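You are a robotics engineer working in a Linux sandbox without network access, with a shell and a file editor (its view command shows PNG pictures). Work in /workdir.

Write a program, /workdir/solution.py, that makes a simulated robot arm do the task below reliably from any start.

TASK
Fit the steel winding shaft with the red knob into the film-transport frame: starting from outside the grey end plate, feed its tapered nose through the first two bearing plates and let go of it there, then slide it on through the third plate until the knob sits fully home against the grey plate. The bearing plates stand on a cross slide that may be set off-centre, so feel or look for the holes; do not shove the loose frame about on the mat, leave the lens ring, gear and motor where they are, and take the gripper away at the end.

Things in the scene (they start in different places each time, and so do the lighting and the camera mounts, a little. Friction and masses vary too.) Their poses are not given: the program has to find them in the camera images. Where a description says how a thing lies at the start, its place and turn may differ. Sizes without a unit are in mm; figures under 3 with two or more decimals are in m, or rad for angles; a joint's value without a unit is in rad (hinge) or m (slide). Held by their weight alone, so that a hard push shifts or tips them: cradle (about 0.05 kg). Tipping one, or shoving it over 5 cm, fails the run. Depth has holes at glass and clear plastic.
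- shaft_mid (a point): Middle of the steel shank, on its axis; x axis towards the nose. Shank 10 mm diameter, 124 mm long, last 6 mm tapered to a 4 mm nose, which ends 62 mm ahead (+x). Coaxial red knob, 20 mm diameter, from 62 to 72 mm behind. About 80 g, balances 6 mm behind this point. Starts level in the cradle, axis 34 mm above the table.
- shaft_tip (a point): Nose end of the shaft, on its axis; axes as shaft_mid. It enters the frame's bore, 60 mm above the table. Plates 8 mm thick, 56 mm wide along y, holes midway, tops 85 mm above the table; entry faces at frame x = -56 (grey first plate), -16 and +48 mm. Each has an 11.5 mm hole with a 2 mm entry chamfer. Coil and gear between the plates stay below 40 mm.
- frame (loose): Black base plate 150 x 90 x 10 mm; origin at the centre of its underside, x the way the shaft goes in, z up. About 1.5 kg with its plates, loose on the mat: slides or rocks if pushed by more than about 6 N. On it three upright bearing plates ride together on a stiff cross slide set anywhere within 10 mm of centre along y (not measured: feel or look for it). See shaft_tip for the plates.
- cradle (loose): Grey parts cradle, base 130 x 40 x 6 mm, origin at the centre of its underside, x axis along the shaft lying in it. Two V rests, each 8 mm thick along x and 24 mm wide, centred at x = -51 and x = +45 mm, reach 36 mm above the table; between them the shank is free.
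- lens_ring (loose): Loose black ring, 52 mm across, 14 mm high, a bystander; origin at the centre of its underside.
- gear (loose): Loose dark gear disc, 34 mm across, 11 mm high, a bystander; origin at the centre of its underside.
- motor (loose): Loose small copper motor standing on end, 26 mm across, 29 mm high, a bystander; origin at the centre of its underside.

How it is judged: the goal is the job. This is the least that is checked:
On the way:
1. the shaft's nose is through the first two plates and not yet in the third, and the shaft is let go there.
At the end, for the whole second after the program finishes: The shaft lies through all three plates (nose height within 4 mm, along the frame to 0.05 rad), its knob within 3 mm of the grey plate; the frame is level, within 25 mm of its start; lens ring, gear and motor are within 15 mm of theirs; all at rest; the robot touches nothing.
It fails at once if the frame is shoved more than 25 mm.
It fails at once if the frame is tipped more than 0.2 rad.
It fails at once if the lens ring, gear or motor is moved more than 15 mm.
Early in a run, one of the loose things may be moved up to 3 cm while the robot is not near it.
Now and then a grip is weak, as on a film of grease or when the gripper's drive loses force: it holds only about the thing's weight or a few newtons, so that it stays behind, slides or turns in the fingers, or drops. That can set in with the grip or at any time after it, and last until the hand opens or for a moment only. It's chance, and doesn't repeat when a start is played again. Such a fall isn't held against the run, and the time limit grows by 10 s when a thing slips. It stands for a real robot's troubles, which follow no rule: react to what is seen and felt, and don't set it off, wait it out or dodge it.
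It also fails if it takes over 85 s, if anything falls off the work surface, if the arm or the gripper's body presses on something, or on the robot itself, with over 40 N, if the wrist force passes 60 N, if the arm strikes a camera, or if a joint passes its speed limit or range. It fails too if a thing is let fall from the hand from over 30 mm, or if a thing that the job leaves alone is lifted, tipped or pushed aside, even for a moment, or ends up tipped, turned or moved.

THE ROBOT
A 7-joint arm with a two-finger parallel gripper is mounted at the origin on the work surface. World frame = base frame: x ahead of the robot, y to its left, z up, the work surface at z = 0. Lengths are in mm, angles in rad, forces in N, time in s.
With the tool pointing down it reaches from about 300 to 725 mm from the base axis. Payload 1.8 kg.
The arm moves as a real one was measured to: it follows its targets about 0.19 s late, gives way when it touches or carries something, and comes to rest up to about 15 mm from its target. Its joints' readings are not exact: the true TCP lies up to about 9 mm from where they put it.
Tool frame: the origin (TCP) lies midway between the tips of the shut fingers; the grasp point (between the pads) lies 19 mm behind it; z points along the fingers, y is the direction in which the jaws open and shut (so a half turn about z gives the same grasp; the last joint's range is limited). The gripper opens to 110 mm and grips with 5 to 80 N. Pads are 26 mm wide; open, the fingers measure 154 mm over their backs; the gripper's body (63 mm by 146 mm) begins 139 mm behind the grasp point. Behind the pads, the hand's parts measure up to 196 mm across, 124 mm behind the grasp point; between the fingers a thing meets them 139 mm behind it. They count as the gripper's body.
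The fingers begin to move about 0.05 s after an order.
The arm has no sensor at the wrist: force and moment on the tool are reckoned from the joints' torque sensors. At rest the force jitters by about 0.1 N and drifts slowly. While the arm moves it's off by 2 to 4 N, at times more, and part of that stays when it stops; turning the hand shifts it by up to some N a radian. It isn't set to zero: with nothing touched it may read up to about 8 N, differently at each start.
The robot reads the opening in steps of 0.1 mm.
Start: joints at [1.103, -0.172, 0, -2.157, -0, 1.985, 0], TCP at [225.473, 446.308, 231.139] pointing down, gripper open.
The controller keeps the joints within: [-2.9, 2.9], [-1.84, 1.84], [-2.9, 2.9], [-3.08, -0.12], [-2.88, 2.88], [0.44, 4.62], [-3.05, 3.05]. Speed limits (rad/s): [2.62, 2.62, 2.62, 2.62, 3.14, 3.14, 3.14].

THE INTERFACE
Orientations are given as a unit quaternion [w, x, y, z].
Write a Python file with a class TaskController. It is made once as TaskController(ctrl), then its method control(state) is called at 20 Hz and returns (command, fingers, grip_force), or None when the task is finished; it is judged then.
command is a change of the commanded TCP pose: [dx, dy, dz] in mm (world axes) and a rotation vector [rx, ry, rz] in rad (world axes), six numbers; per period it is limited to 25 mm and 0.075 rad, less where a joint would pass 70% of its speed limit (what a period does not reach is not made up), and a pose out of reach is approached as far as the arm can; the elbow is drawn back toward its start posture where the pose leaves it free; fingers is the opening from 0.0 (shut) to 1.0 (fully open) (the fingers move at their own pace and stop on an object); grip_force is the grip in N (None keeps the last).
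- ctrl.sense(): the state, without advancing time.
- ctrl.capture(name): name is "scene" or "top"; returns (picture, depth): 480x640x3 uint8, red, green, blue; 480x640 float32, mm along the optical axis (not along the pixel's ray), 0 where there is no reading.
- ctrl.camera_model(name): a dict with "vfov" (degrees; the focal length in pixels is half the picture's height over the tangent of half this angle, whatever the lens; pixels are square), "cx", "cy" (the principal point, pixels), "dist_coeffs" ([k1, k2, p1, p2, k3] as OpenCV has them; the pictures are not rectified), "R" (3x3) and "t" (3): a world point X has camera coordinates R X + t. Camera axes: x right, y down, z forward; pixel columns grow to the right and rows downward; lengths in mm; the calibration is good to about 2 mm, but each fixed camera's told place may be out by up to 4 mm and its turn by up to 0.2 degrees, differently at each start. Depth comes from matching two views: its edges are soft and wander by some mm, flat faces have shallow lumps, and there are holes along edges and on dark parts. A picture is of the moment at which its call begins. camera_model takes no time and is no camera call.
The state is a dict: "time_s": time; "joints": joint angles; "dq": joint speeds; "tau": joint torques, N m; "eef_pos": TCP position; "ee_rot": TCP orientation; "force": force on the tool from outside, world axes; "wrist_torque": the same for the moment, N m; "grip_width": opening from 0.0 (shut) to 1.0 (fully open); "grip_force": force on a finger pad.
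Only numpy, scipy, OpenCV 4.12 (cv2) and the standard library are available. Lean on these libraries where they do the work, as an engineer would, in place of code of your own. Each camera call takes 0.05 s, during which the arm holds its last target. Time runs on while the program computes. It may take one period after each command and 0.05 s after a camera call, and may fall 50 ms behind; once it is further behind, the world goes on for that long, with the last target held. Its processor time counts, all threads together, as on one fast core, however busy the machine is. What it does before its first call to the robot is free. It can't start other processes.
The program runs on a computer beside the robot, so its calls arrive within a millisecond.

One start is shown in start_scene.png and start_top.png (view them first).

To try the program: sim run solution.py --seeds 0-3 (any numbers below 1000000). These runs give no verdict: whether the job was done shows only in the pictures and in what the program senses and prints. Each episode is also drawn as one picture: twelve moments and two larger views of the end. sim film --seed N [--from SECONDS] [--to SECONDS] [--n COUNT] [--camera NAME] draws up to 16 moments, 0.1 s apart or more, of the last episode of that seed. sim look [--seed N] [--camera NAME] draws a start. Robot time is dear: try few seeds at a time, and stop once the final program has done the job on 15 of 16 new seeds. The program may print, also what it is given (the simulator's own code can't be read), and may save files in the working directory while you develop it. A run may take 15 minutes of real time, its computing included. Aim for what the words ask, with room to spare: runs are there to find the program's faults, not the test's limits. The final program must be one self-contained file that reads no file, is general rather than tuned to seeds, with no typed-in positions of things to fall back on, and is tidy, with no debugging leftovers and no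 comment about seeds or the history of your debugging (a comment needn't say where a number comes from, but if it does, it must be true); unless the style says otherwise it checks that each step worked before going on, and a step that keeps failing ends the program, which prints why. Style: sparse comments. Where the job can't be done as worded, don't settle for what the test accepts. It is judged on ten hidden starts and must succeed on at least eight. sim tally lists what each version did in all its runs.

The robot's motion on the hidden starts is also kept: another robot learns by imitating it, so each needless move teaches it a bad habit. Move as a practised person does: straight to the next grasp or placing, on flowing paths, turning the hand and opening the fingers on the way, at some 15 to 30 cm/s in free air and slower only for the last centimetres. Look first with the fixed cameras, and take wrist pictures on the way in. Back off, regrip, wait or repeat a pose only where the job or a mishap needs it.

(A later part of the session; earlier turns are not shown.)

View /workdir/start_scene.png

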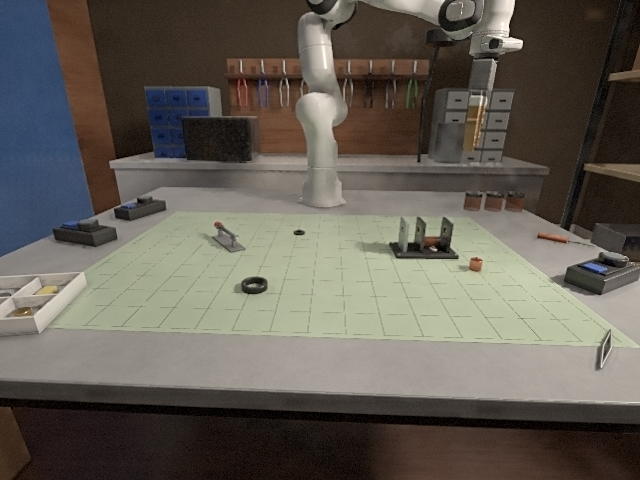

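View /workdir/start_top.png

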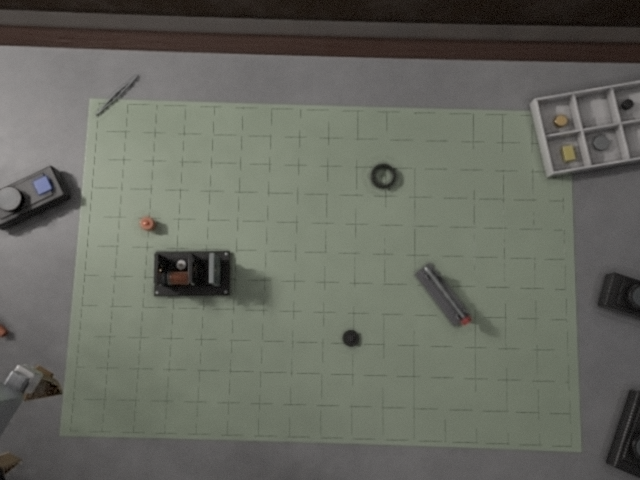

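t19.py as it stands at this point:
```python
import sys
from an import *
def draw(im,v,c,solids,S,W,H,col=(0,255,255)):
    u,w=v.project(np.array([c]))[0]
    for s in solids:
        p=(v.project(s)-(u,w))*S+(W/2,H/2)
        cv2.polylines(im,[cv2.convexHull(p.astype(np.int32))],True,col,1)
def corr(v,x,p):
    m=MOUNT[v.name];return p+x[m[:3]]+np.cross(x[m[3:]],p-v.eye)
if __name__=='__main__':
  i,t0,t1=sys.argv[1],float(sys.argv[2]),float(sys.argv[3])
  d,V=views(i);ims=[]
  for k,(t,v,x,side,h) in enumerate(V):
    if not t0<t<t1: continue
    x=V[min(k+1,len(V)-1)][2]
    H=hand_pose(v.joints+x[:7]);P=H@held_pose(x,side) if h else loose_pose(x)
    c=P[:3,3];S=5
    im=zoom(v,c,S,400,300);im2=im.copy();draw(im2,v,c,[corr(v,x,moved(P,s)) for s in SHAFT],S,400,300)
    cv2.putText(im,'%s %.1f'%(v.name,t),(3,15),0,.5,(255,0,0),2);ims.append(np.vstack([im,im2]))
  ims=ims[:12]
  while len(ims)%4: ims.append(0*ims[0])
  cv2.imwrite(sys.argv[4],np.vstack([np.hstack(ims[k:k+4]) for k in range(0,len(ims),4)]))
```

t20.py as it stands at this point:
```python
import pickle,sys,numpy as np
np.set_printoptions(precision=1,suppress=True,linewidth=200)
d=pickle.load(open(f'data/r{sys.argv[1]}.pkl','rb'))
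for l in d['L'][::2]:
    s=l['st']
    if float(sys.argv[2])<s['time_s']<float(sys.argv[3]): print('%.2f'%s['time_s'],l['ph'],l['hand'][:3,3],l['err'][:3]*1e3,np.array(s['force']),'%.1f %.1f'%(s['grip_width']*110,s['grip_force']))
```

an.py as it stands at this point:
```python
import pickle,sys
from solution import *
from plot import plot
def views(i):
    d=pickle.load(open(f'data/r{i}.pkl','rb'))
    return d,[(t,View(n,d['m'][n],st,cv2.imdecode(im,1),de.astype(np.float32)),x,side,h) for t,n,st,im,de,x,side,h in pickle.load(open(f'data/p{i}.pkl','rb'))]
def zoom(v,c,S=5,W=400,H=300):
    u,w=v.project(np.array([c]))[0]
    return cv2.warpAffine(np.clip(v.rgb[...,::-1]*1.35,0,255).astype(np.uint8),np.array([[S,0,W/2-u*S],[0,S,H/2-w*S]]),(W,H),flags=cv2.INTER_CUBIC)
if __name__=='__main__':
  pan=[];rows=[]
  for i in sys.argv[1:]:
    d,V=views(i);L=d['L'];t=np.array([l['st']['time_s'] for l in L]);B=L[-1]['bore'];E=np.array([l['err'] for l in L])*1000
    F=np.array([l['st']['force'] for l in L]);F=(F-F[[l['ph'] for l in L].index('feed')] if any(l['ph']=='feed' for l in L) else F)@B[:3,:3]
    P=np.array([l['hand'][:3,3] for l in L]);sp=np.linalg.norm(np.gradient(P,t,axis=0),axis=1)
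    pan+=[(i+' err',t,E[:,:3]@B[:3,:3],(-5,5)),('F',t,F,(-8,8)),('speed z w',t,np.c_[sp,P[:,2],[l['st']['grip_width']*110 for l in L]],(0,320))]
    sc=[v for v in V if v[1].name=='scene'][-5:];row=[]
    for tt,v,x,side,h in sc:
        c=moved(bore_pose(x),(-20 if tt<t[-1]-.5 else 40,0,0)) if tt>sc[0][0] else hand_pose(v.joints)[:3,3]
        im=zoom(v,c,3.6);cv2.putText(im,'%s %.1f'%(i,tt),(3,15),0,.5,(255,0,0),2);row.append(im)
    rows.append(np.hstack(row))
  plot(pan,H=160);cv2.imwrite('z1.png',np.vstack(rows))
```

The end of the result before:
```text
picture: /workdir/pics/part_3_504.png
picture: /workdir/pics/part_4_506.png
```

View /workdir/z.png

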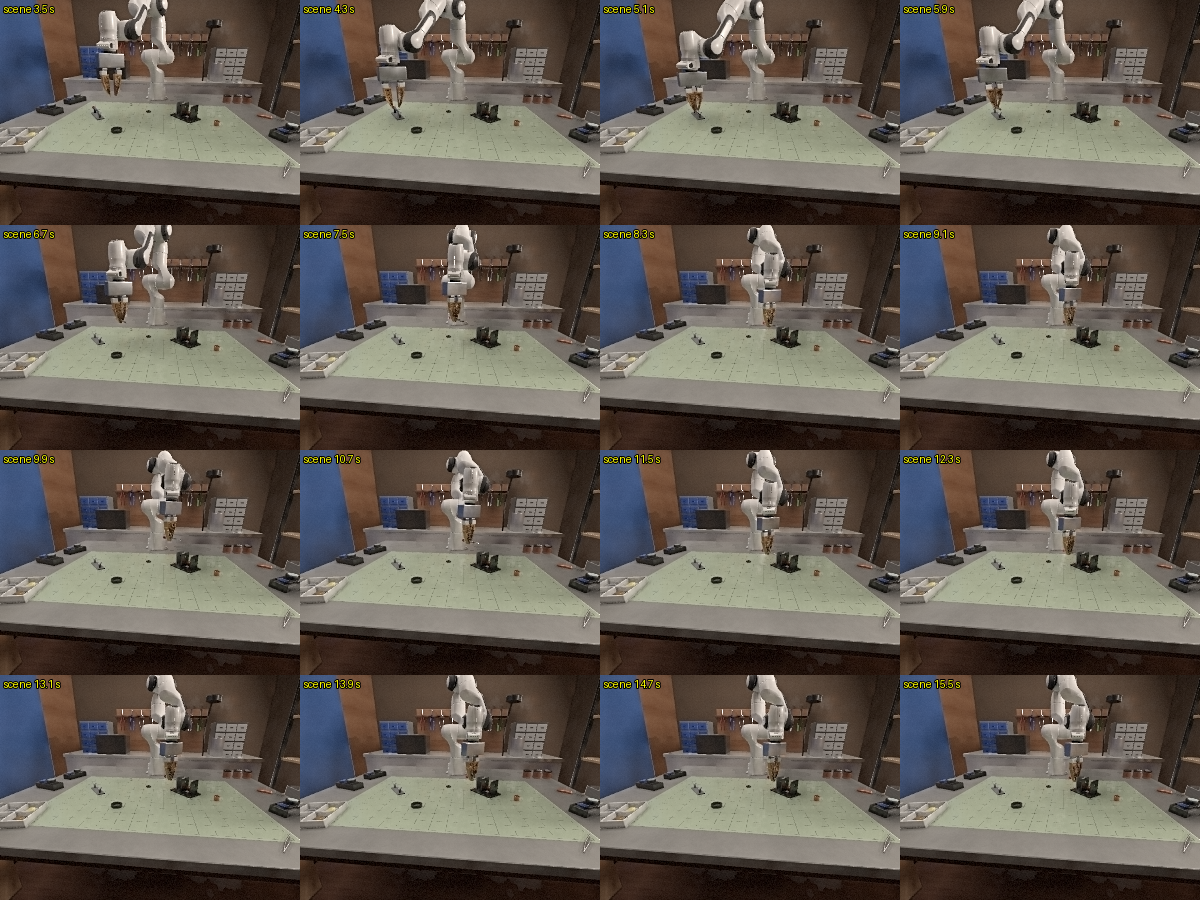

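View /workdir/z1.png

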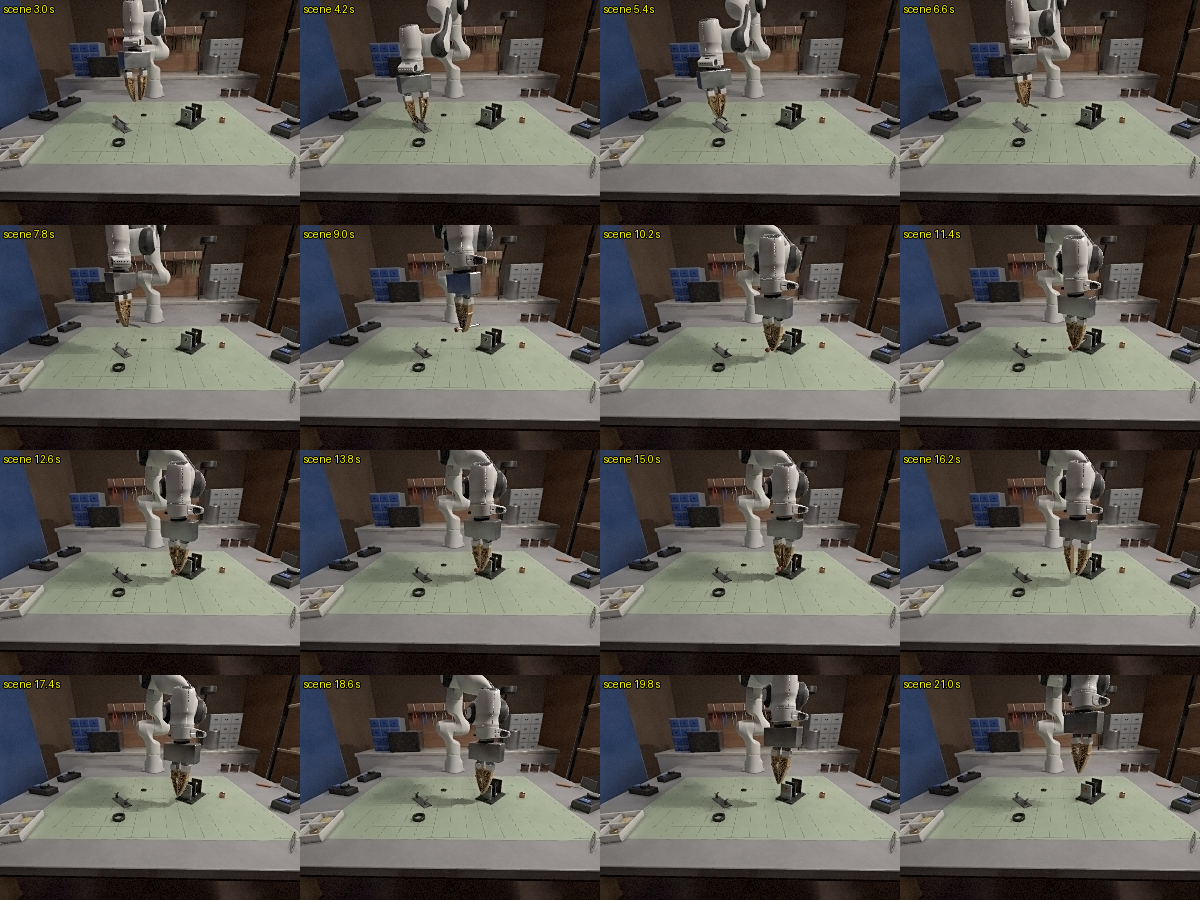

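```bash
cd /workdir && (cat solution.py; echo FAULT=None; cat devtail.py) > dev.py; sim run dev.py --seeds 501,503,504,506 | grep -v -e drawn -e printed; sim tally | tail -1
```

```text
seed 501: ran (20.01 s, 0.11 s of it while the program computed)
  peaks (forces smoothed over 0.04 s; joint_speed as a share of its limit): {'wrist_N': 2.11, 'joint_speed': 0.34}
    (10.66, 'press', 11.46, False) depth 15.5
    (11.46, 'press', 12.91, False) depth 63.9
    (15.01, 'press', 16.26, False) depth 57.0
    (16.26, 'press', 16.91, True) depth 64.3
    Done: the knob was felt to meet the grey plate.
    id 51681 frame [484.3  235.21  -0.74   7.73] held [-23.65  17.57   0.  ] dq [-2.02 -0.33 -0.48 -4.85 23.04 -8.68 -4.86]
seed 503: ran (25.2 s, 0.1 s of it while the program computed)
  peaks (forces smoothed over 0.04 s; joint_speed as a share of its limit): {'wrist_N': 3.57, 'joint_speed': 0.54}
    (9.35, 'press', 9.6, True) depth -5.8
    (10.1, 'check_held', 'scene', 'moved') [ 0.    0.    0.    0.    0.    0.    0.    0.    0.   -9.41  2.58  0.01] 
    (10.3, 'check_held', 'scene', 'moved') [ 0.    0.    0.    0.    0.    0.    0.    0.    0.   -8.79 -0.37 -0.01] 
    (12.8, 'press', 14.55, False) depth 18.2
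    (14.55, 'press', 17.5, False) depth 71.6
    (20.25, 'press', 21.65, False) depth 75.4
    (21.65, 'press', 22.1, True) depth 79.1
    Done: the knob was felt to meet the grey plate.
    id 52142 frame [572.66 130.41  -1.23   9.09] held [-42.12  19.48   0.  ] dq [ 4.9   1.46  2.02 -0.96 23.99 -4.7  -0.61]
seed 504: ran (23.2 s, 0.1 s of it while the program computed)
  peaks (forces smoothed over 0.04 s; joint_speed as a share of its limit): {'wrist_N': 2.53, 'joint_speed': 0.39}
    (7.85, 'check_held', 'scene', 'moved') [ 0.    0.    0.    0.    0.    0.    0.    0.    0.   -5.77  4.32 -0.08] 
    (8.55, 'check_held', 'scene', 'moved') [ 0.    0.    0.    0.    0.    0.    0.    0.    0.   -0.83 -2.46  0.09] 
    (11.75, 'press', 13.45, False) depth 18.7
    (13.45, 'press', 16.35, False) depth 71.2
    (18.4, 'press', 19.5, False) depth 62.5
    (19.5, 'press', 20.1, True) depth 69.9
    Done: the knob was felt to meet the grey plate.
    id 53852 frame [434.2  181.91   0.73   8.53] held [-30.1   19.16   0.01] dq [-1.27  2.58 -1.62 -1.75 23.16 -7.09 -6.5 ]
seed 506: ran (17.52 s, 0.12 s of it while the program computed)
  peaks (forces smoothed over 0.04 s; joint_speed as a share of its limit): {'wrist_N': 3.23, 'joint_speed': 0.3}
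    (8.22, 'press', 8.97, False) depth 13.6
    (8.97, 'press', 10.47, False) depth 62.7
    (12.57, 'press', 13.82, False) depth 56.3
    (13.82, 'press', 14.42, True) depth 62.4
    Done: the knob was felt to meet the grey plate.
    id 54780 frame [515.05 200.17   2.44   0.38] held [-23.46  17.31   0.  ] dq [ 0.06  1.64 -2.49 -4.44 25.74 -6.07 -6.06]
4 run
version 28, dev.py: 4 runs, on seeds 501,503-504,506; peak wrist force 4 N, highest fall 0 mm, largest shift of a thing to be left alone 6 mm
```

```bash
cd /workdir && export OMP_NUM_THREADS=1; python3 - <<'E'
import pickle
for i in('51681','52142','53852'):
    d=pickle.load(open(f'data/r{i}.pkl','rb'));print(i,[(e[0],e[1],e[2],e[3] if isinstance(e[3],(str,bool)) else round(float(e[3] or 0),2)) for e in d['ev'] if e[0]<11],'\n')
E
python3 t19.py 52142 0 10.2 z.png; python3 t19.py 53852 0 9 z1.png; python3 t20.py 52142 5 9.9 | awk 'NR%2'
```

View /workdir/z.png

View /workdir/z1.png

```text
51681 [(0.1, 'see_hand', 'scene', 0.83), (1.16, 'see_hand', 'scene', 0.72), (1.81, 'see_hand', 'top', 0.83), (1.86, 'check_loose', 'top', 'there'), (2.36, 'see_hand', 'scene', 0.79), (2.86, 'see_hand', 'top', 0.83), (2.91, 'check_loose', 'top', 'there'), (3.71, 'see_hand', 'scene', 0.73), (3.76, 'check_loose', 'scene', 'there'), (4.56, 'see_hand', 'scene', 0.73), (5.51, 'check_frame', 'top', 'there'), (0.21, 'pick', 5.81, True), (7.36, 'see_hand', 'top', 0.83), (7.41, 'check_frame', 'top', 'there'), (8.31, 'see_hand', 'scene', 0.82), (8.36, 'check_held', 'scene', 'there'), (8.41, 'check_frame', 'scene', 'there'), (9.71, 'see_hand', 'scene', 0.71), (9.76, 'check_held', 'scene', 'there'), (9.81, 'check_frame', 'scene', 'there'), (5.81, 'carry', 10.26, True), (10.66, 'press', 11.46, False), (10.26, 'feed', 13.11, True)] 

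52142 [(0.1, 'see_hand', 'scene', 0.69), (1.0, 'see_hand', 'scene', 0.6), (1.5, 'see_hand', 'top', 0.86), (1.55, 'check_loose', 'top', 'there'), (1.95, 'see_hand', 'scene', 0.6), (2.35, 'see_hand', 'top', 0.33), (2.4, 'check_loose', 'top', 'there'), (2.85, 'see_hand', 'scene', 0.66), (2.9, 'check_loose', 'scene', 'there'), (3.8, 'see_hand', 'scene', 0.63), (4.75, 'check_frame', 'top', 'there'), (0.2, 'pick', 5.1, True), (6.5, 'see_hand', 'top', 0.27), (6.55, 'check_frame', 'top', 'there'), (7.3, 'see_hand', 'scene', 0.44), (7.35, 'check_held', 'scene', 'hidden'), (7.4, 'check_frame', 'scene', 'there'), (8.4, 'see_hand', 'scene', 0.44), (8.45, 'check_held', 'scene', 'there'), (8.5, 'check_frame', 'scene', 'there'), (5.1, 'carry', 8.95, True), (9.35, 'press', 9.6, True), (9.95, 'check_frame', 'scene', 'there'), (10.05, 'see_hand', 'scene', 0.3), (10.1, 'check_held', 'scene', 'moved'), (10.15, 'check_frame', 'scene', 'there'), (10.25, 'see_hand', 'scene', 0.31), (10.3, 'check_held', 'scene', 'moved'), (10.35, 'check_frame', 'scene', 'there'), (10.45, 'see_hand', 'scene', 0.3), (10.5, 'check_held', 'scene', 'there'), (10.55, 'check_frame', 'scene', 'there'), (9.95, 'regain', 10.55, True), (10.55, 'carry', 12.4, True), (8.95, 'feed', 17.7, True)] 

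53852 [(0.1, 'see_hand', 'scene', 0.73), (1.1, 'see_hand', 'scene', 0.69), (1.7, 'see_hand', 'top', 0.82), (1.75, 'check_loose', 'top', 'there'), (2.25, 'see_hand', 'scene', 0.73), (2.7, 'see_hand', 'top', 0.86), (2.75, 'check_loose', 'top', 'there'), (3.45, 'see_hand', 'scene', 0.84), (3.5, 'check_loose', 'scene', 'there'), (4.4, 'see_hand', 'scene', 0.75), (4.95, 'check_frame', 'top', 'there'), (0.2, 'pick', 5.25, True), (6.45, 'see_hand', 'top', 0.84), (6.5, 'check_frame', 'top', 'there'), (7.1, 'see_hand', 'scene', 0.71), (7.15, 'check_held', 'scene', 'there'), (7.2, 'check_frame', 'scene', 'there'), (7.8, 'see_hand', 'scene', 0.8), (7.85, 'check_held', 'scene', 'moved'), (7.9, 'check_frame', 'scene', 'there'), (8.5, 'see_hand', 'scene', 0.69), (8.55, 'check_held', 'scene', 'moved'), (8.6, 'check_frame', 'scene', 'there'), (8.6, 'show_shaft', 9.85, 0.0), (9.95, 'see_hand', 'scene', 0.75), (10.0, 'check_held', 'scene', 'there'), (10.05, 'check_frame', 'scene', 'there'), (7.9, 'regain', 10.05, 1.0), (10.6, 'see_hand', 'scene', 0.75), (10.65, 'check_held', 'scene', 'there'), (10.7, 'check_frame', 'scene', 'there'), (10.8, 'see_hand', 'scene', 0.72), (10.85, 'check_held', 'scene', 'there'), (10.9, 'check_frame', 'scene', 'there'), (5.25, 'carry', 11.3, True)] 

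5.05 pick [ 484.4 -147.1   16.6] [-0.4 -0.   0.3] [-1.4  2.9  1.2] 6.3 39.9
5.25 carry [ 484.4 -147.1   16.7] [-0.4 -0.1  0.2] [-1.8  3.2  0.9] 6.3 39.9
5.45 carry [ 485.4 -147.2   19.4] [-1.4  0.1  1.5] [-1.2  2.  -0.8] 6.3 39.9
5.65 carry [ 483.9 -145.3   34.9] [ 0.2 -1.2  2. ] [-1.4  2.9 -2.4] 6.3 39.9
5.85 carry [ 486.4 -138.4   65.1] [-1.6 -0.5 -1.8] [-0.3  1.8 -1. ] 6.3 39.9
6.05 carry [ 487.7 -115.7   91.9] [-0.8 -3.3 -2. ] [-1.6  0.7 -0. ] 6.3 39.9
6.25 carry [490.  -86.1 106.6] [ 0.3 -1.4 -0.7] [-2.2  2.  -0.6] 6.3 39.9
6.50 carry [493.9 -43.3 109.3] [1.1 1.3 0.7] [-1.   2.6 -1.1] 6.3 39.9
6.70 carry [497.2 -10.9 110.2] [ 1.6  5.5 -0.2] [-0.1  1.3  0.1] 6.3 39.9
6.90 carry [503.   28.2 110.6] [-0.4  3.  -0.6] [-0.2  2.2 -1.4] 6.3 39.9
7.10 carry [506.5  67.8 109.7] [-0.  -0.   0.3] [-1.6  2.6 -1. ] 6.3 39.9
7.35 carry [511.6 112.1 110. ] [-0.4  1.4 -0. ] [ 0.8  2.9 -0.6] 6.3 39.9
7.55 carry [514.5 147.8 110. ] [ 0.6  2.3 -0. ] [-0.3  0.4  1. ] 6.3 39.9
7.75 carry [518.7 186.9 110.5] [ 0.2 -0.2 -0.5] [ 1.   1.4 -0.9] 6.3 39.9
7.95 carry [522.3 223.8 109.9] [ 0.5 -0.6  0.1] [-0.4  1.1  0.1] 6.3 39.9
8.15 carry [526.2 254.7 109.5] [-0.3 -0.7  0.2] [0.1 1.9 0.8] 6.3 39.9
8.40 carry [527.2 274.5  99.5] [ 1.   1.1 -0.8] [-0.1  1.3  0.6] 6.3 39.9
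8.60 carry [529.5 279.9  77.7] [-0.8  0.1 -0.5] [-0.1  2.2  0.9] 6.3 39.9
8.80 carry [528.  278.1  52.9] [0.7 2.  2.3] [ 1.1  2.  -0.5] 6.3 39.9
9.00 feed [528.4 280.3  43.9] [ 0.3 -0.2  0.1] [0.7 2.8 0.1] 6.3 39.9
9.20 feed [529.1 279.8  43.8] [-0.2 -0.2 -1. ] [ 1.1  1.7 -0.3] 6.3 39.9
9.40 press [531.7 274.2  42.6] [-1.3  1.2  0.1] [0.7 2.3 0.1] 6.3 39.9
9.60 press [532.  272.7  42.5] [-1.3  1.7  0.2] [-1.2  4.4  0.4] 6.3 39.9
9.80 press [531.5 273.3  42.9] [-0.8  1.1 -0.2] [0.7 1.4 0. ] 6.3 39.9
```

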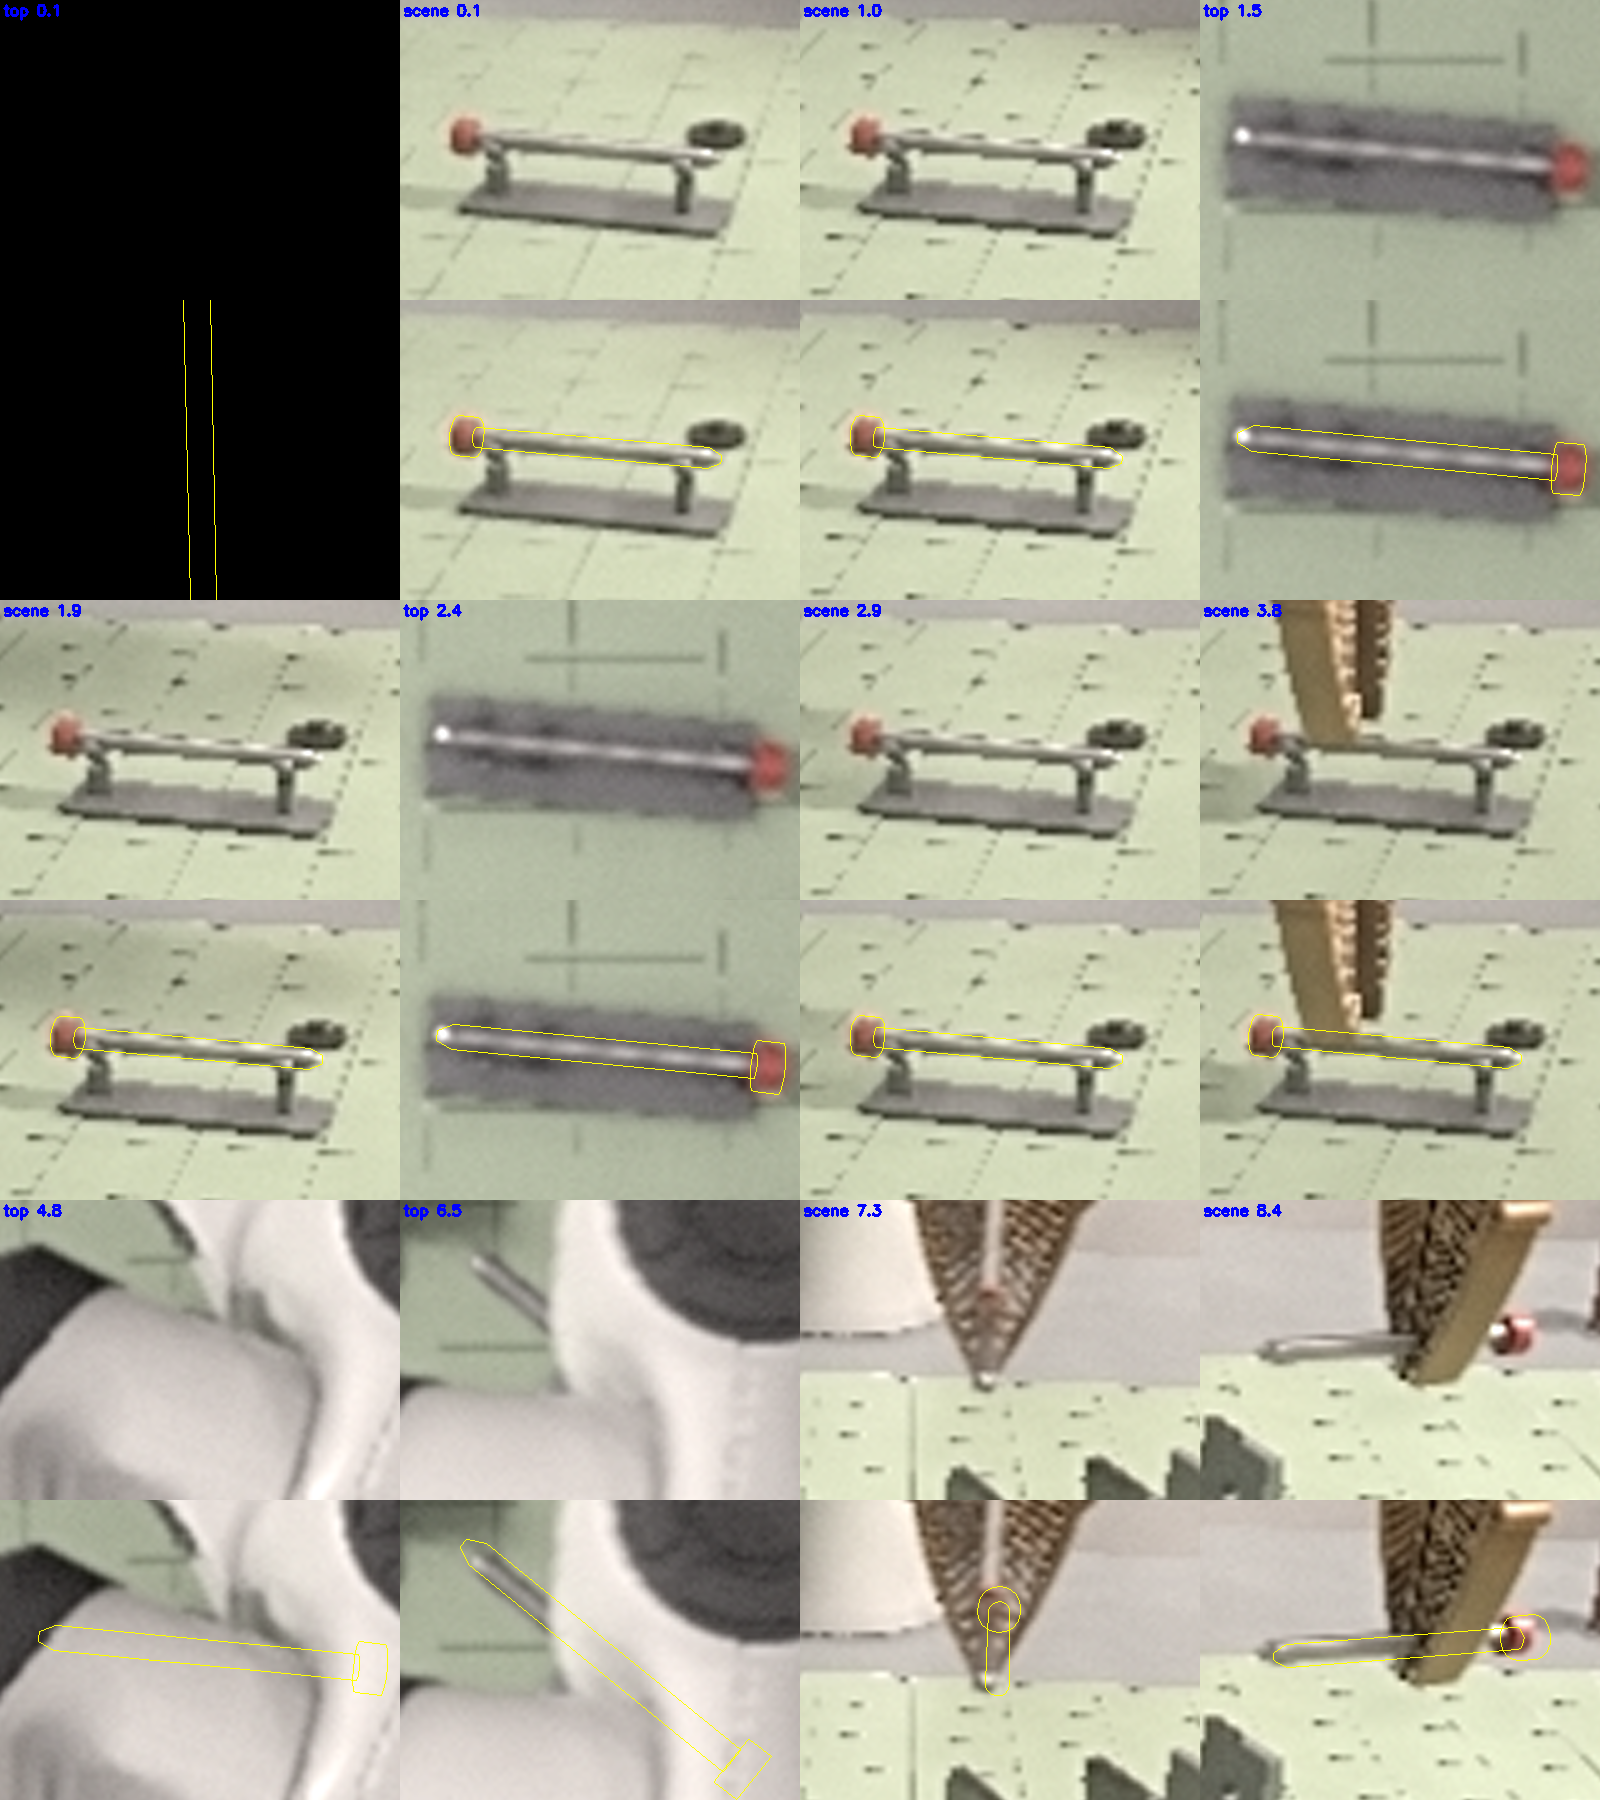

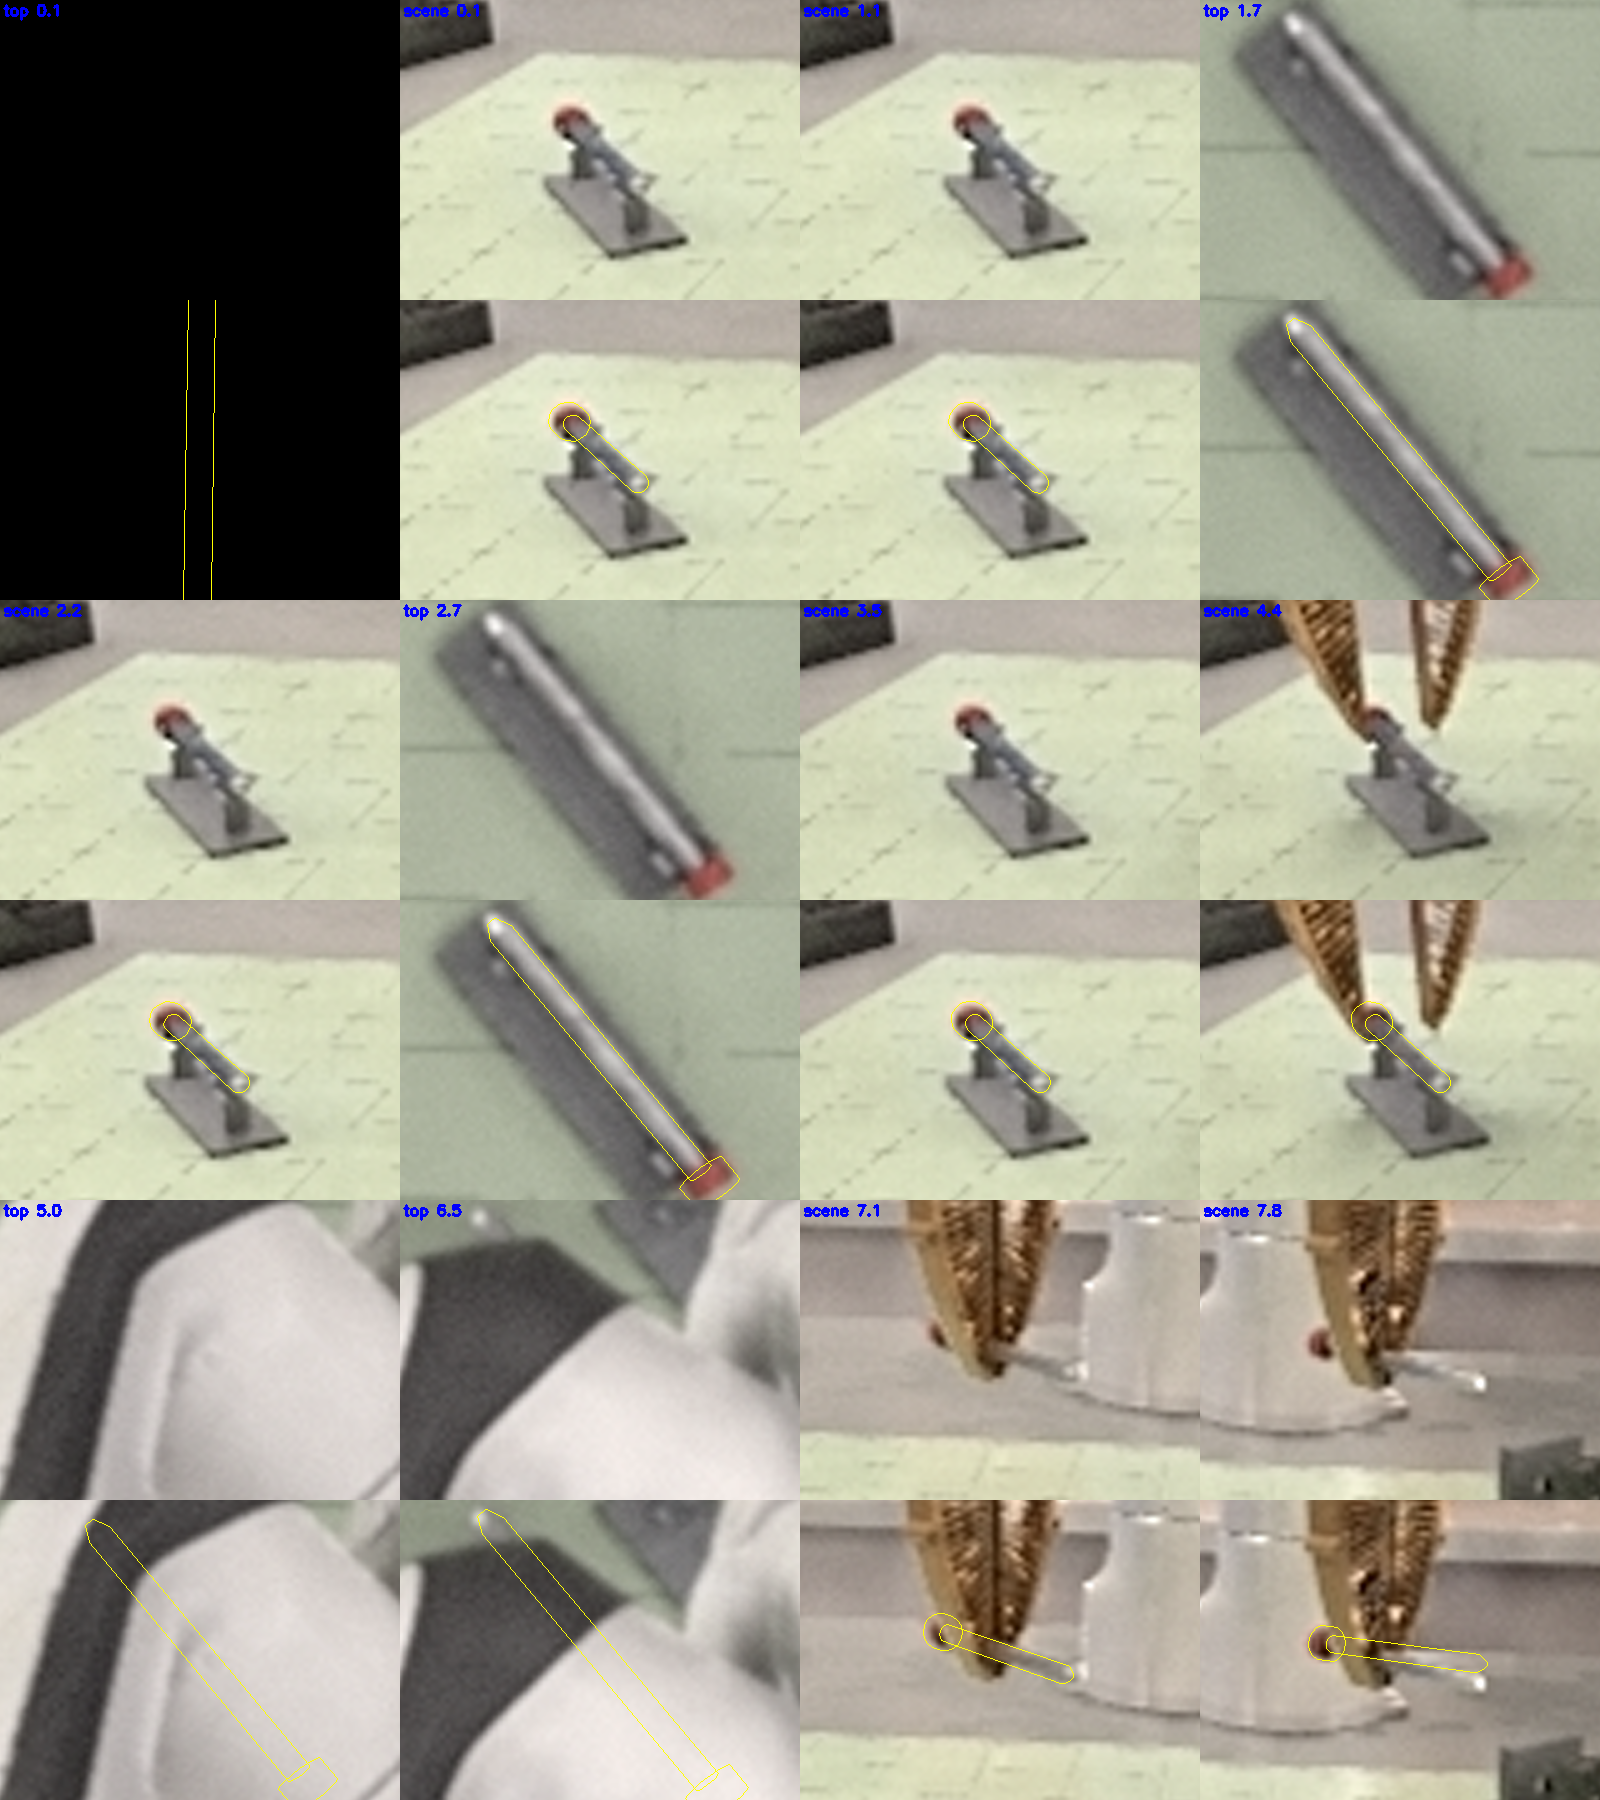

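```bash
cd /workdir && export OMP_NUM_THREADS=1; cat > t36.py <<'E'
from an import *
from t19 import draw,corr
np.set_printoptions(precision=2,suppress=True,linewidth=200)
d,V=views(sys.argv[1]);T=Tracker();T.survey(V[0][1],V[1][1]);x0,c0=T.x.copy(),T.covariance.copy();ims=[]
for k,(t,v,x,side,h) in enumerate(V[1:14]):
    W=Tracker();W.x,W.covariance=x0.copy(),c0.copy()*1;W.covariance[:7,:7]*=2;sw=W.see_hand(v)
    s=T.see_hand(v);H=T.hand(v.joints)[:3,3]
    print('%.1f'%t,v.name,'%.2f'%s,T.x[:7]*1e3,T.x[7:10],T.x[13:16],H-hand_pose(v.joints)[:3,3],'| fresh %.2f'%sw,W.hand(v.joints)[:3,3]-H)
    if v.name=='scene': c=H+(0,0,110);sol=T.hand_screens(v);S=2.2
    else: sol=[moved(links(v.joints+T.x[:7])[5],WRIST_CAP)];c=sol[0].mean(0);S=4
    im=zoom(v,c,S,300,500);draw(im,v,c,[corr(v,T.x,q) for q in sol],S,300,500);cv2.putText(im,'%.1f'%t,(3,15),0,.5,(255,0,0),2);ims.append(im)
cv2.imwrite('z.png',np.vstack([np.hstack(ims[:6]),np.hstack(ims[6:12])]))
E
python3 t36.py 53852; python3 t36.py 52142; sed -i "s/if i in('53066'.*/if i not in sys.argv:continue/" t26.py; python3 t26.py 53852 | cut -c1-100
```

View /workdir/z.png

```text
0.1 scene 0.73 [-1.74  2.68 -2.28 -3.15 23.88 -4.47 -3.93] [0.91 1.44 1.29] [-0.97  0.38 -2.1 ] [-5.73 -0.6  -3.13] | fresh 0.62 [-0.57  1.12  0.59]
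1.1 scene 0.69 [-1.96  2.8  -2.57 -3.42 24.06 -5.04 -3.98] [0.95 1.52 1.33] [-0.78  0.38 -2.19] [-6.12 -0.33 -3.42] | fresh 0.65 [-0.84  0.64  0.26]
1.7 top 0.82 [-1.71  2.88 -1.84 -3.68 22.88 -4.8  -2.63] [0.36 1.8  1.39] [-0.92  0.27 -2.25] [-6.68  1.83 -3.36] | fresh 0.82 [-0.06 -0.66 -0.3 ]
2.2 scene 0.73 [-1.35  1.9  -1.61 -3.77 24.06 -5.38 -3.17] [0.69 1.81 1.07] [-1.35  0.63 -1.98] [-6.41  4.68 -3.07] | fresh 0.74 [0.41 1.84 0.73]
2.7 top 0.86 [-0.9   2.52 -1.86 -2.94 24.58 -5.88 -3.08] [0.87 0.92 2.02] [-1.29  0.56 -1.78] [-5.    6.   -2.98] | fresh 0.86 [-0.08  0.22 -0.19]
3.5 scene 0.84 [-1.24  2.19 -1.9  -2.81 23.7  -6.72 -3.49] [1.23 0.71 1.81] [-2.24  0.61 -1.88] [-2.91  4.88 -2.76] | fresh 0.84 [ 0.17  1.88 -0.03]
4.4 scene 0.75 [-1.36  2.28 -1.6  -2.78 23.56 -6.87 -3.41] [1.2  0.48 1.77] [-2.2   0.71 -1.96] [-1.95  3.96 -2.73] | fresh 0.77 [-2.3   0.57 -1.86]
5.0 top 0.96 [-1.64  2.06 -1.25 -2.72 23.84 -7.12 -3.53] [1.11 0.51 1.76] [-2.13  0.64 -1.98] [-2.19  3.89 -2.66] | fresh 0.96 [ 0.2   2.14 -0.92]
6.5 top 0.84 [-1.79  2.17 -1.09 -2.64 24.04 -7.15 -3.6 ] [1.09 0.45 1.81] [-2.13  0.6  -1.95] [-2.35  4.88 -2.82] | fresh 0.86 [ 0.49  1.1  -0.34]
7.1 scene 0.72 [-1.97  2.19 -1.02 -2.54 24.01 -7.05 -3.97] [1.15 0.52 1.74] [-2.3   0.48 -1.98] [-3.53  4.27 -2.6 ] | fresh 0.72 [-0.02  1.62  0.01]
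7.8 scene 0.79 [-2.06  2.15 -0.94 -2.62 23.74 -6.85 -4.7 ] [1.28 0.49 1.77] [-2.47  0.46 -2.06] [-4.48  3.25 -2.47] | fresh 0.81 [-0.17  1.47  0.01]
8.5 scene 0.69 [-1.93  2.31 -1.05 -2.25 23.75 -7.03 -5.14] [1.19 0.53 1.61] [-2.77  0.49 -2.08] [-4.58  1.99 -2.23] | fresh 0.73 [-1.2   1.73 -0.48]
9.9 scene 0.75 [-1.75  2.38 -1.19 -1.97 23.57 -7.11 -5.63] [1.18 0.54 1.52] [-2.97  0.55 -2.13] [-4.49  3.93 -2.28] | fresh 0.79 [0.18 1.41 0.38]
0.1 scene 0.68 [ -0.8    0.35  -1.38  -2.75  21.65  -5.14 -13.44] [-0.64  0.78 -2.07] [ 2.19 -0.83  1.32] [-5.9  -0.34 -1.86] | fresh 0.70 [ 0.2  -0.21  0.25]
1.0 scene 0.60 [  0.29   0.37  -0.4   -2.54  23.15  -4.94 -11.28] [-0.65  0.98 -2.05] [ 2.2  -0.43  1.36] [-7.05  0.93 -1.9 ] | fresh 0.70 [ 1.17 -0.93 -0.36]
1.5 top 0.88 [ 1.67  1.21  1.8  -1.59 21.39 -6.67 -6.31] [0.18 3.59 0.16] [2.18 0.25 1.34] [-7.49  2.79 -1.83] | fresh 0.86 [ 1.29 -0.63 -0.53]
1.9 scene 0.61 [ 3.04  0.39  3.19 -1.87 22.51 -7.93 -2.77] [ 1.06  2.94 -0.72] [2.84 0.7  1.32] [-7.52  5.16 -1.53] | fresh 0.64 [ 1.4  -1.16  0.05]
2.4 top 0.34 [ 3.04  0.39  3.19 -1.87 22.51 -7.93 -2.77] [ 1.06  2.94 -0.72] [2.84 0.7  1.32] [-5.97  6.19 -1.45] | fresh 0.57 [-0.73 -2.84 -2.3 ]
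2.9 scene 0.66 [ 2.91 -0.47  3.33 -1.35 22.72 -8.36 -2.22] [ 1.32  2.97 -0.74] [2.43 0.96 1.68] [-3.42  7.17 -0.94] | fresh 0.65 [ 0.96 -0.77  0.28]
3.8 scene 0.63 [ 4.27  0.01  1.06 -1.56 23.31 -5.83 -1.54] [0.91 3.36 0.4 ] [2.92 1.29 1.67] [-0.78  6.74 -1.2 ] | fresh 0.62 [-1.87 -2.68  0.24]
4.8 top 0.81 [ 0.58 -0.32  0.41 -2.95 25.68 -5.3  -5.9 ] [-0.57  2.97  2.65] [2.13 2.52 1.85] [-2.01  4.7  -1.46] | fresh 0.81 [-1.63 -1.37 -1.36]
6.5 top 0.47 [ 0.58 -0.32  0.41 -2.95 25.68 -5.3  -5.9 ] [-0.57  2.97  2.65] [2.13 2.52 1.85] [-2.81  5.95 -1.63] | fresh 0.70 [-2.64 -2.1  -2.98]
7.3 scene 0.37 [ 0.58 -0.32  0.41 -2.95 25.68 -5.3  -5.9 ] [-0.57  2.97  2.65] [2.13 2.52 1.85] [-4.36  5.06 -1.64] | fresh 0.77 [ 0.91 -2.58 -0.53]
8.4 scene 0.48 [-0.33 -0.69 -0.2  -3.85 23.68 -5.04 -6.99] [-0.07  3.74  2.82] [1.36 1.85 1.46] [-5.56  2.65 -1.81] | fresh 0.77 [ 1.61 -0.93  0.15]
9.9 scene 0.65 [-0.9  -0.76 -0.36 -4.4  23.56 -4.92 -7.65] [0.21 4.33 2.93] [1.12 1.34 1.31] [-5.22  1.25 -1.87] | fresh 0.68 [-1.21  0.81 -1.  ]
10.1 scene 0.67 [-1.42 -0.76 -0.19 -4.81 23.85 -4.76 -8.04] [0.3  4.67 2.99] [1.21 1.02 1.31] [-5.31  1.03 -2.03] | fresh 0.68 [-1.14  0.89 -0.77]
0.57 53852  7.1 0.64 0.87 0.6  0.9 | 0.64 0.84 0.6  0.9 | 0.53 0.86 0.9  0.9 | 0.28 0.84 1.1  1.0 | 
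0.76 53852  7.8 0.65 0.68 0.2 -0.1 | 0.62 0.67 0.3  0.2 | 0.54 0.65 0.4  0.1 | 0.46 0.62 1.2 -0.0 | 
0.79 53852  8.5 0.84 0.81 0.1 -0.5 | 0.77 0.79 0.5 -0.6 | 0.81 0.83 0.2 -0.4 | 0.50 0.90 1.8 -3.6 | 
0.79 53852 10.8 0.61 0.56 1.6  7.6 | 0.51 0.74 1.1  6.3 | 0.63 0.79 1.8  6.9 | 0.58 0.75 0.5  6.8 | 
0.83 53852 10.6 0.92 0.95 0.5 -1.5 | 0.60 0.93 0.7 -1.4 | 0.95 0.95 0.1 -1.4 | 0.33 0.95 1.6 -1.4 | 
0.89 53852  9.9 0.70 0.61 0.2 -0.5 | 0.86 0.77 0.7 -1.4 | 0.79 0.77 0.1 -1.5 | 0.44 0.81 1.6 -1.6 |
```

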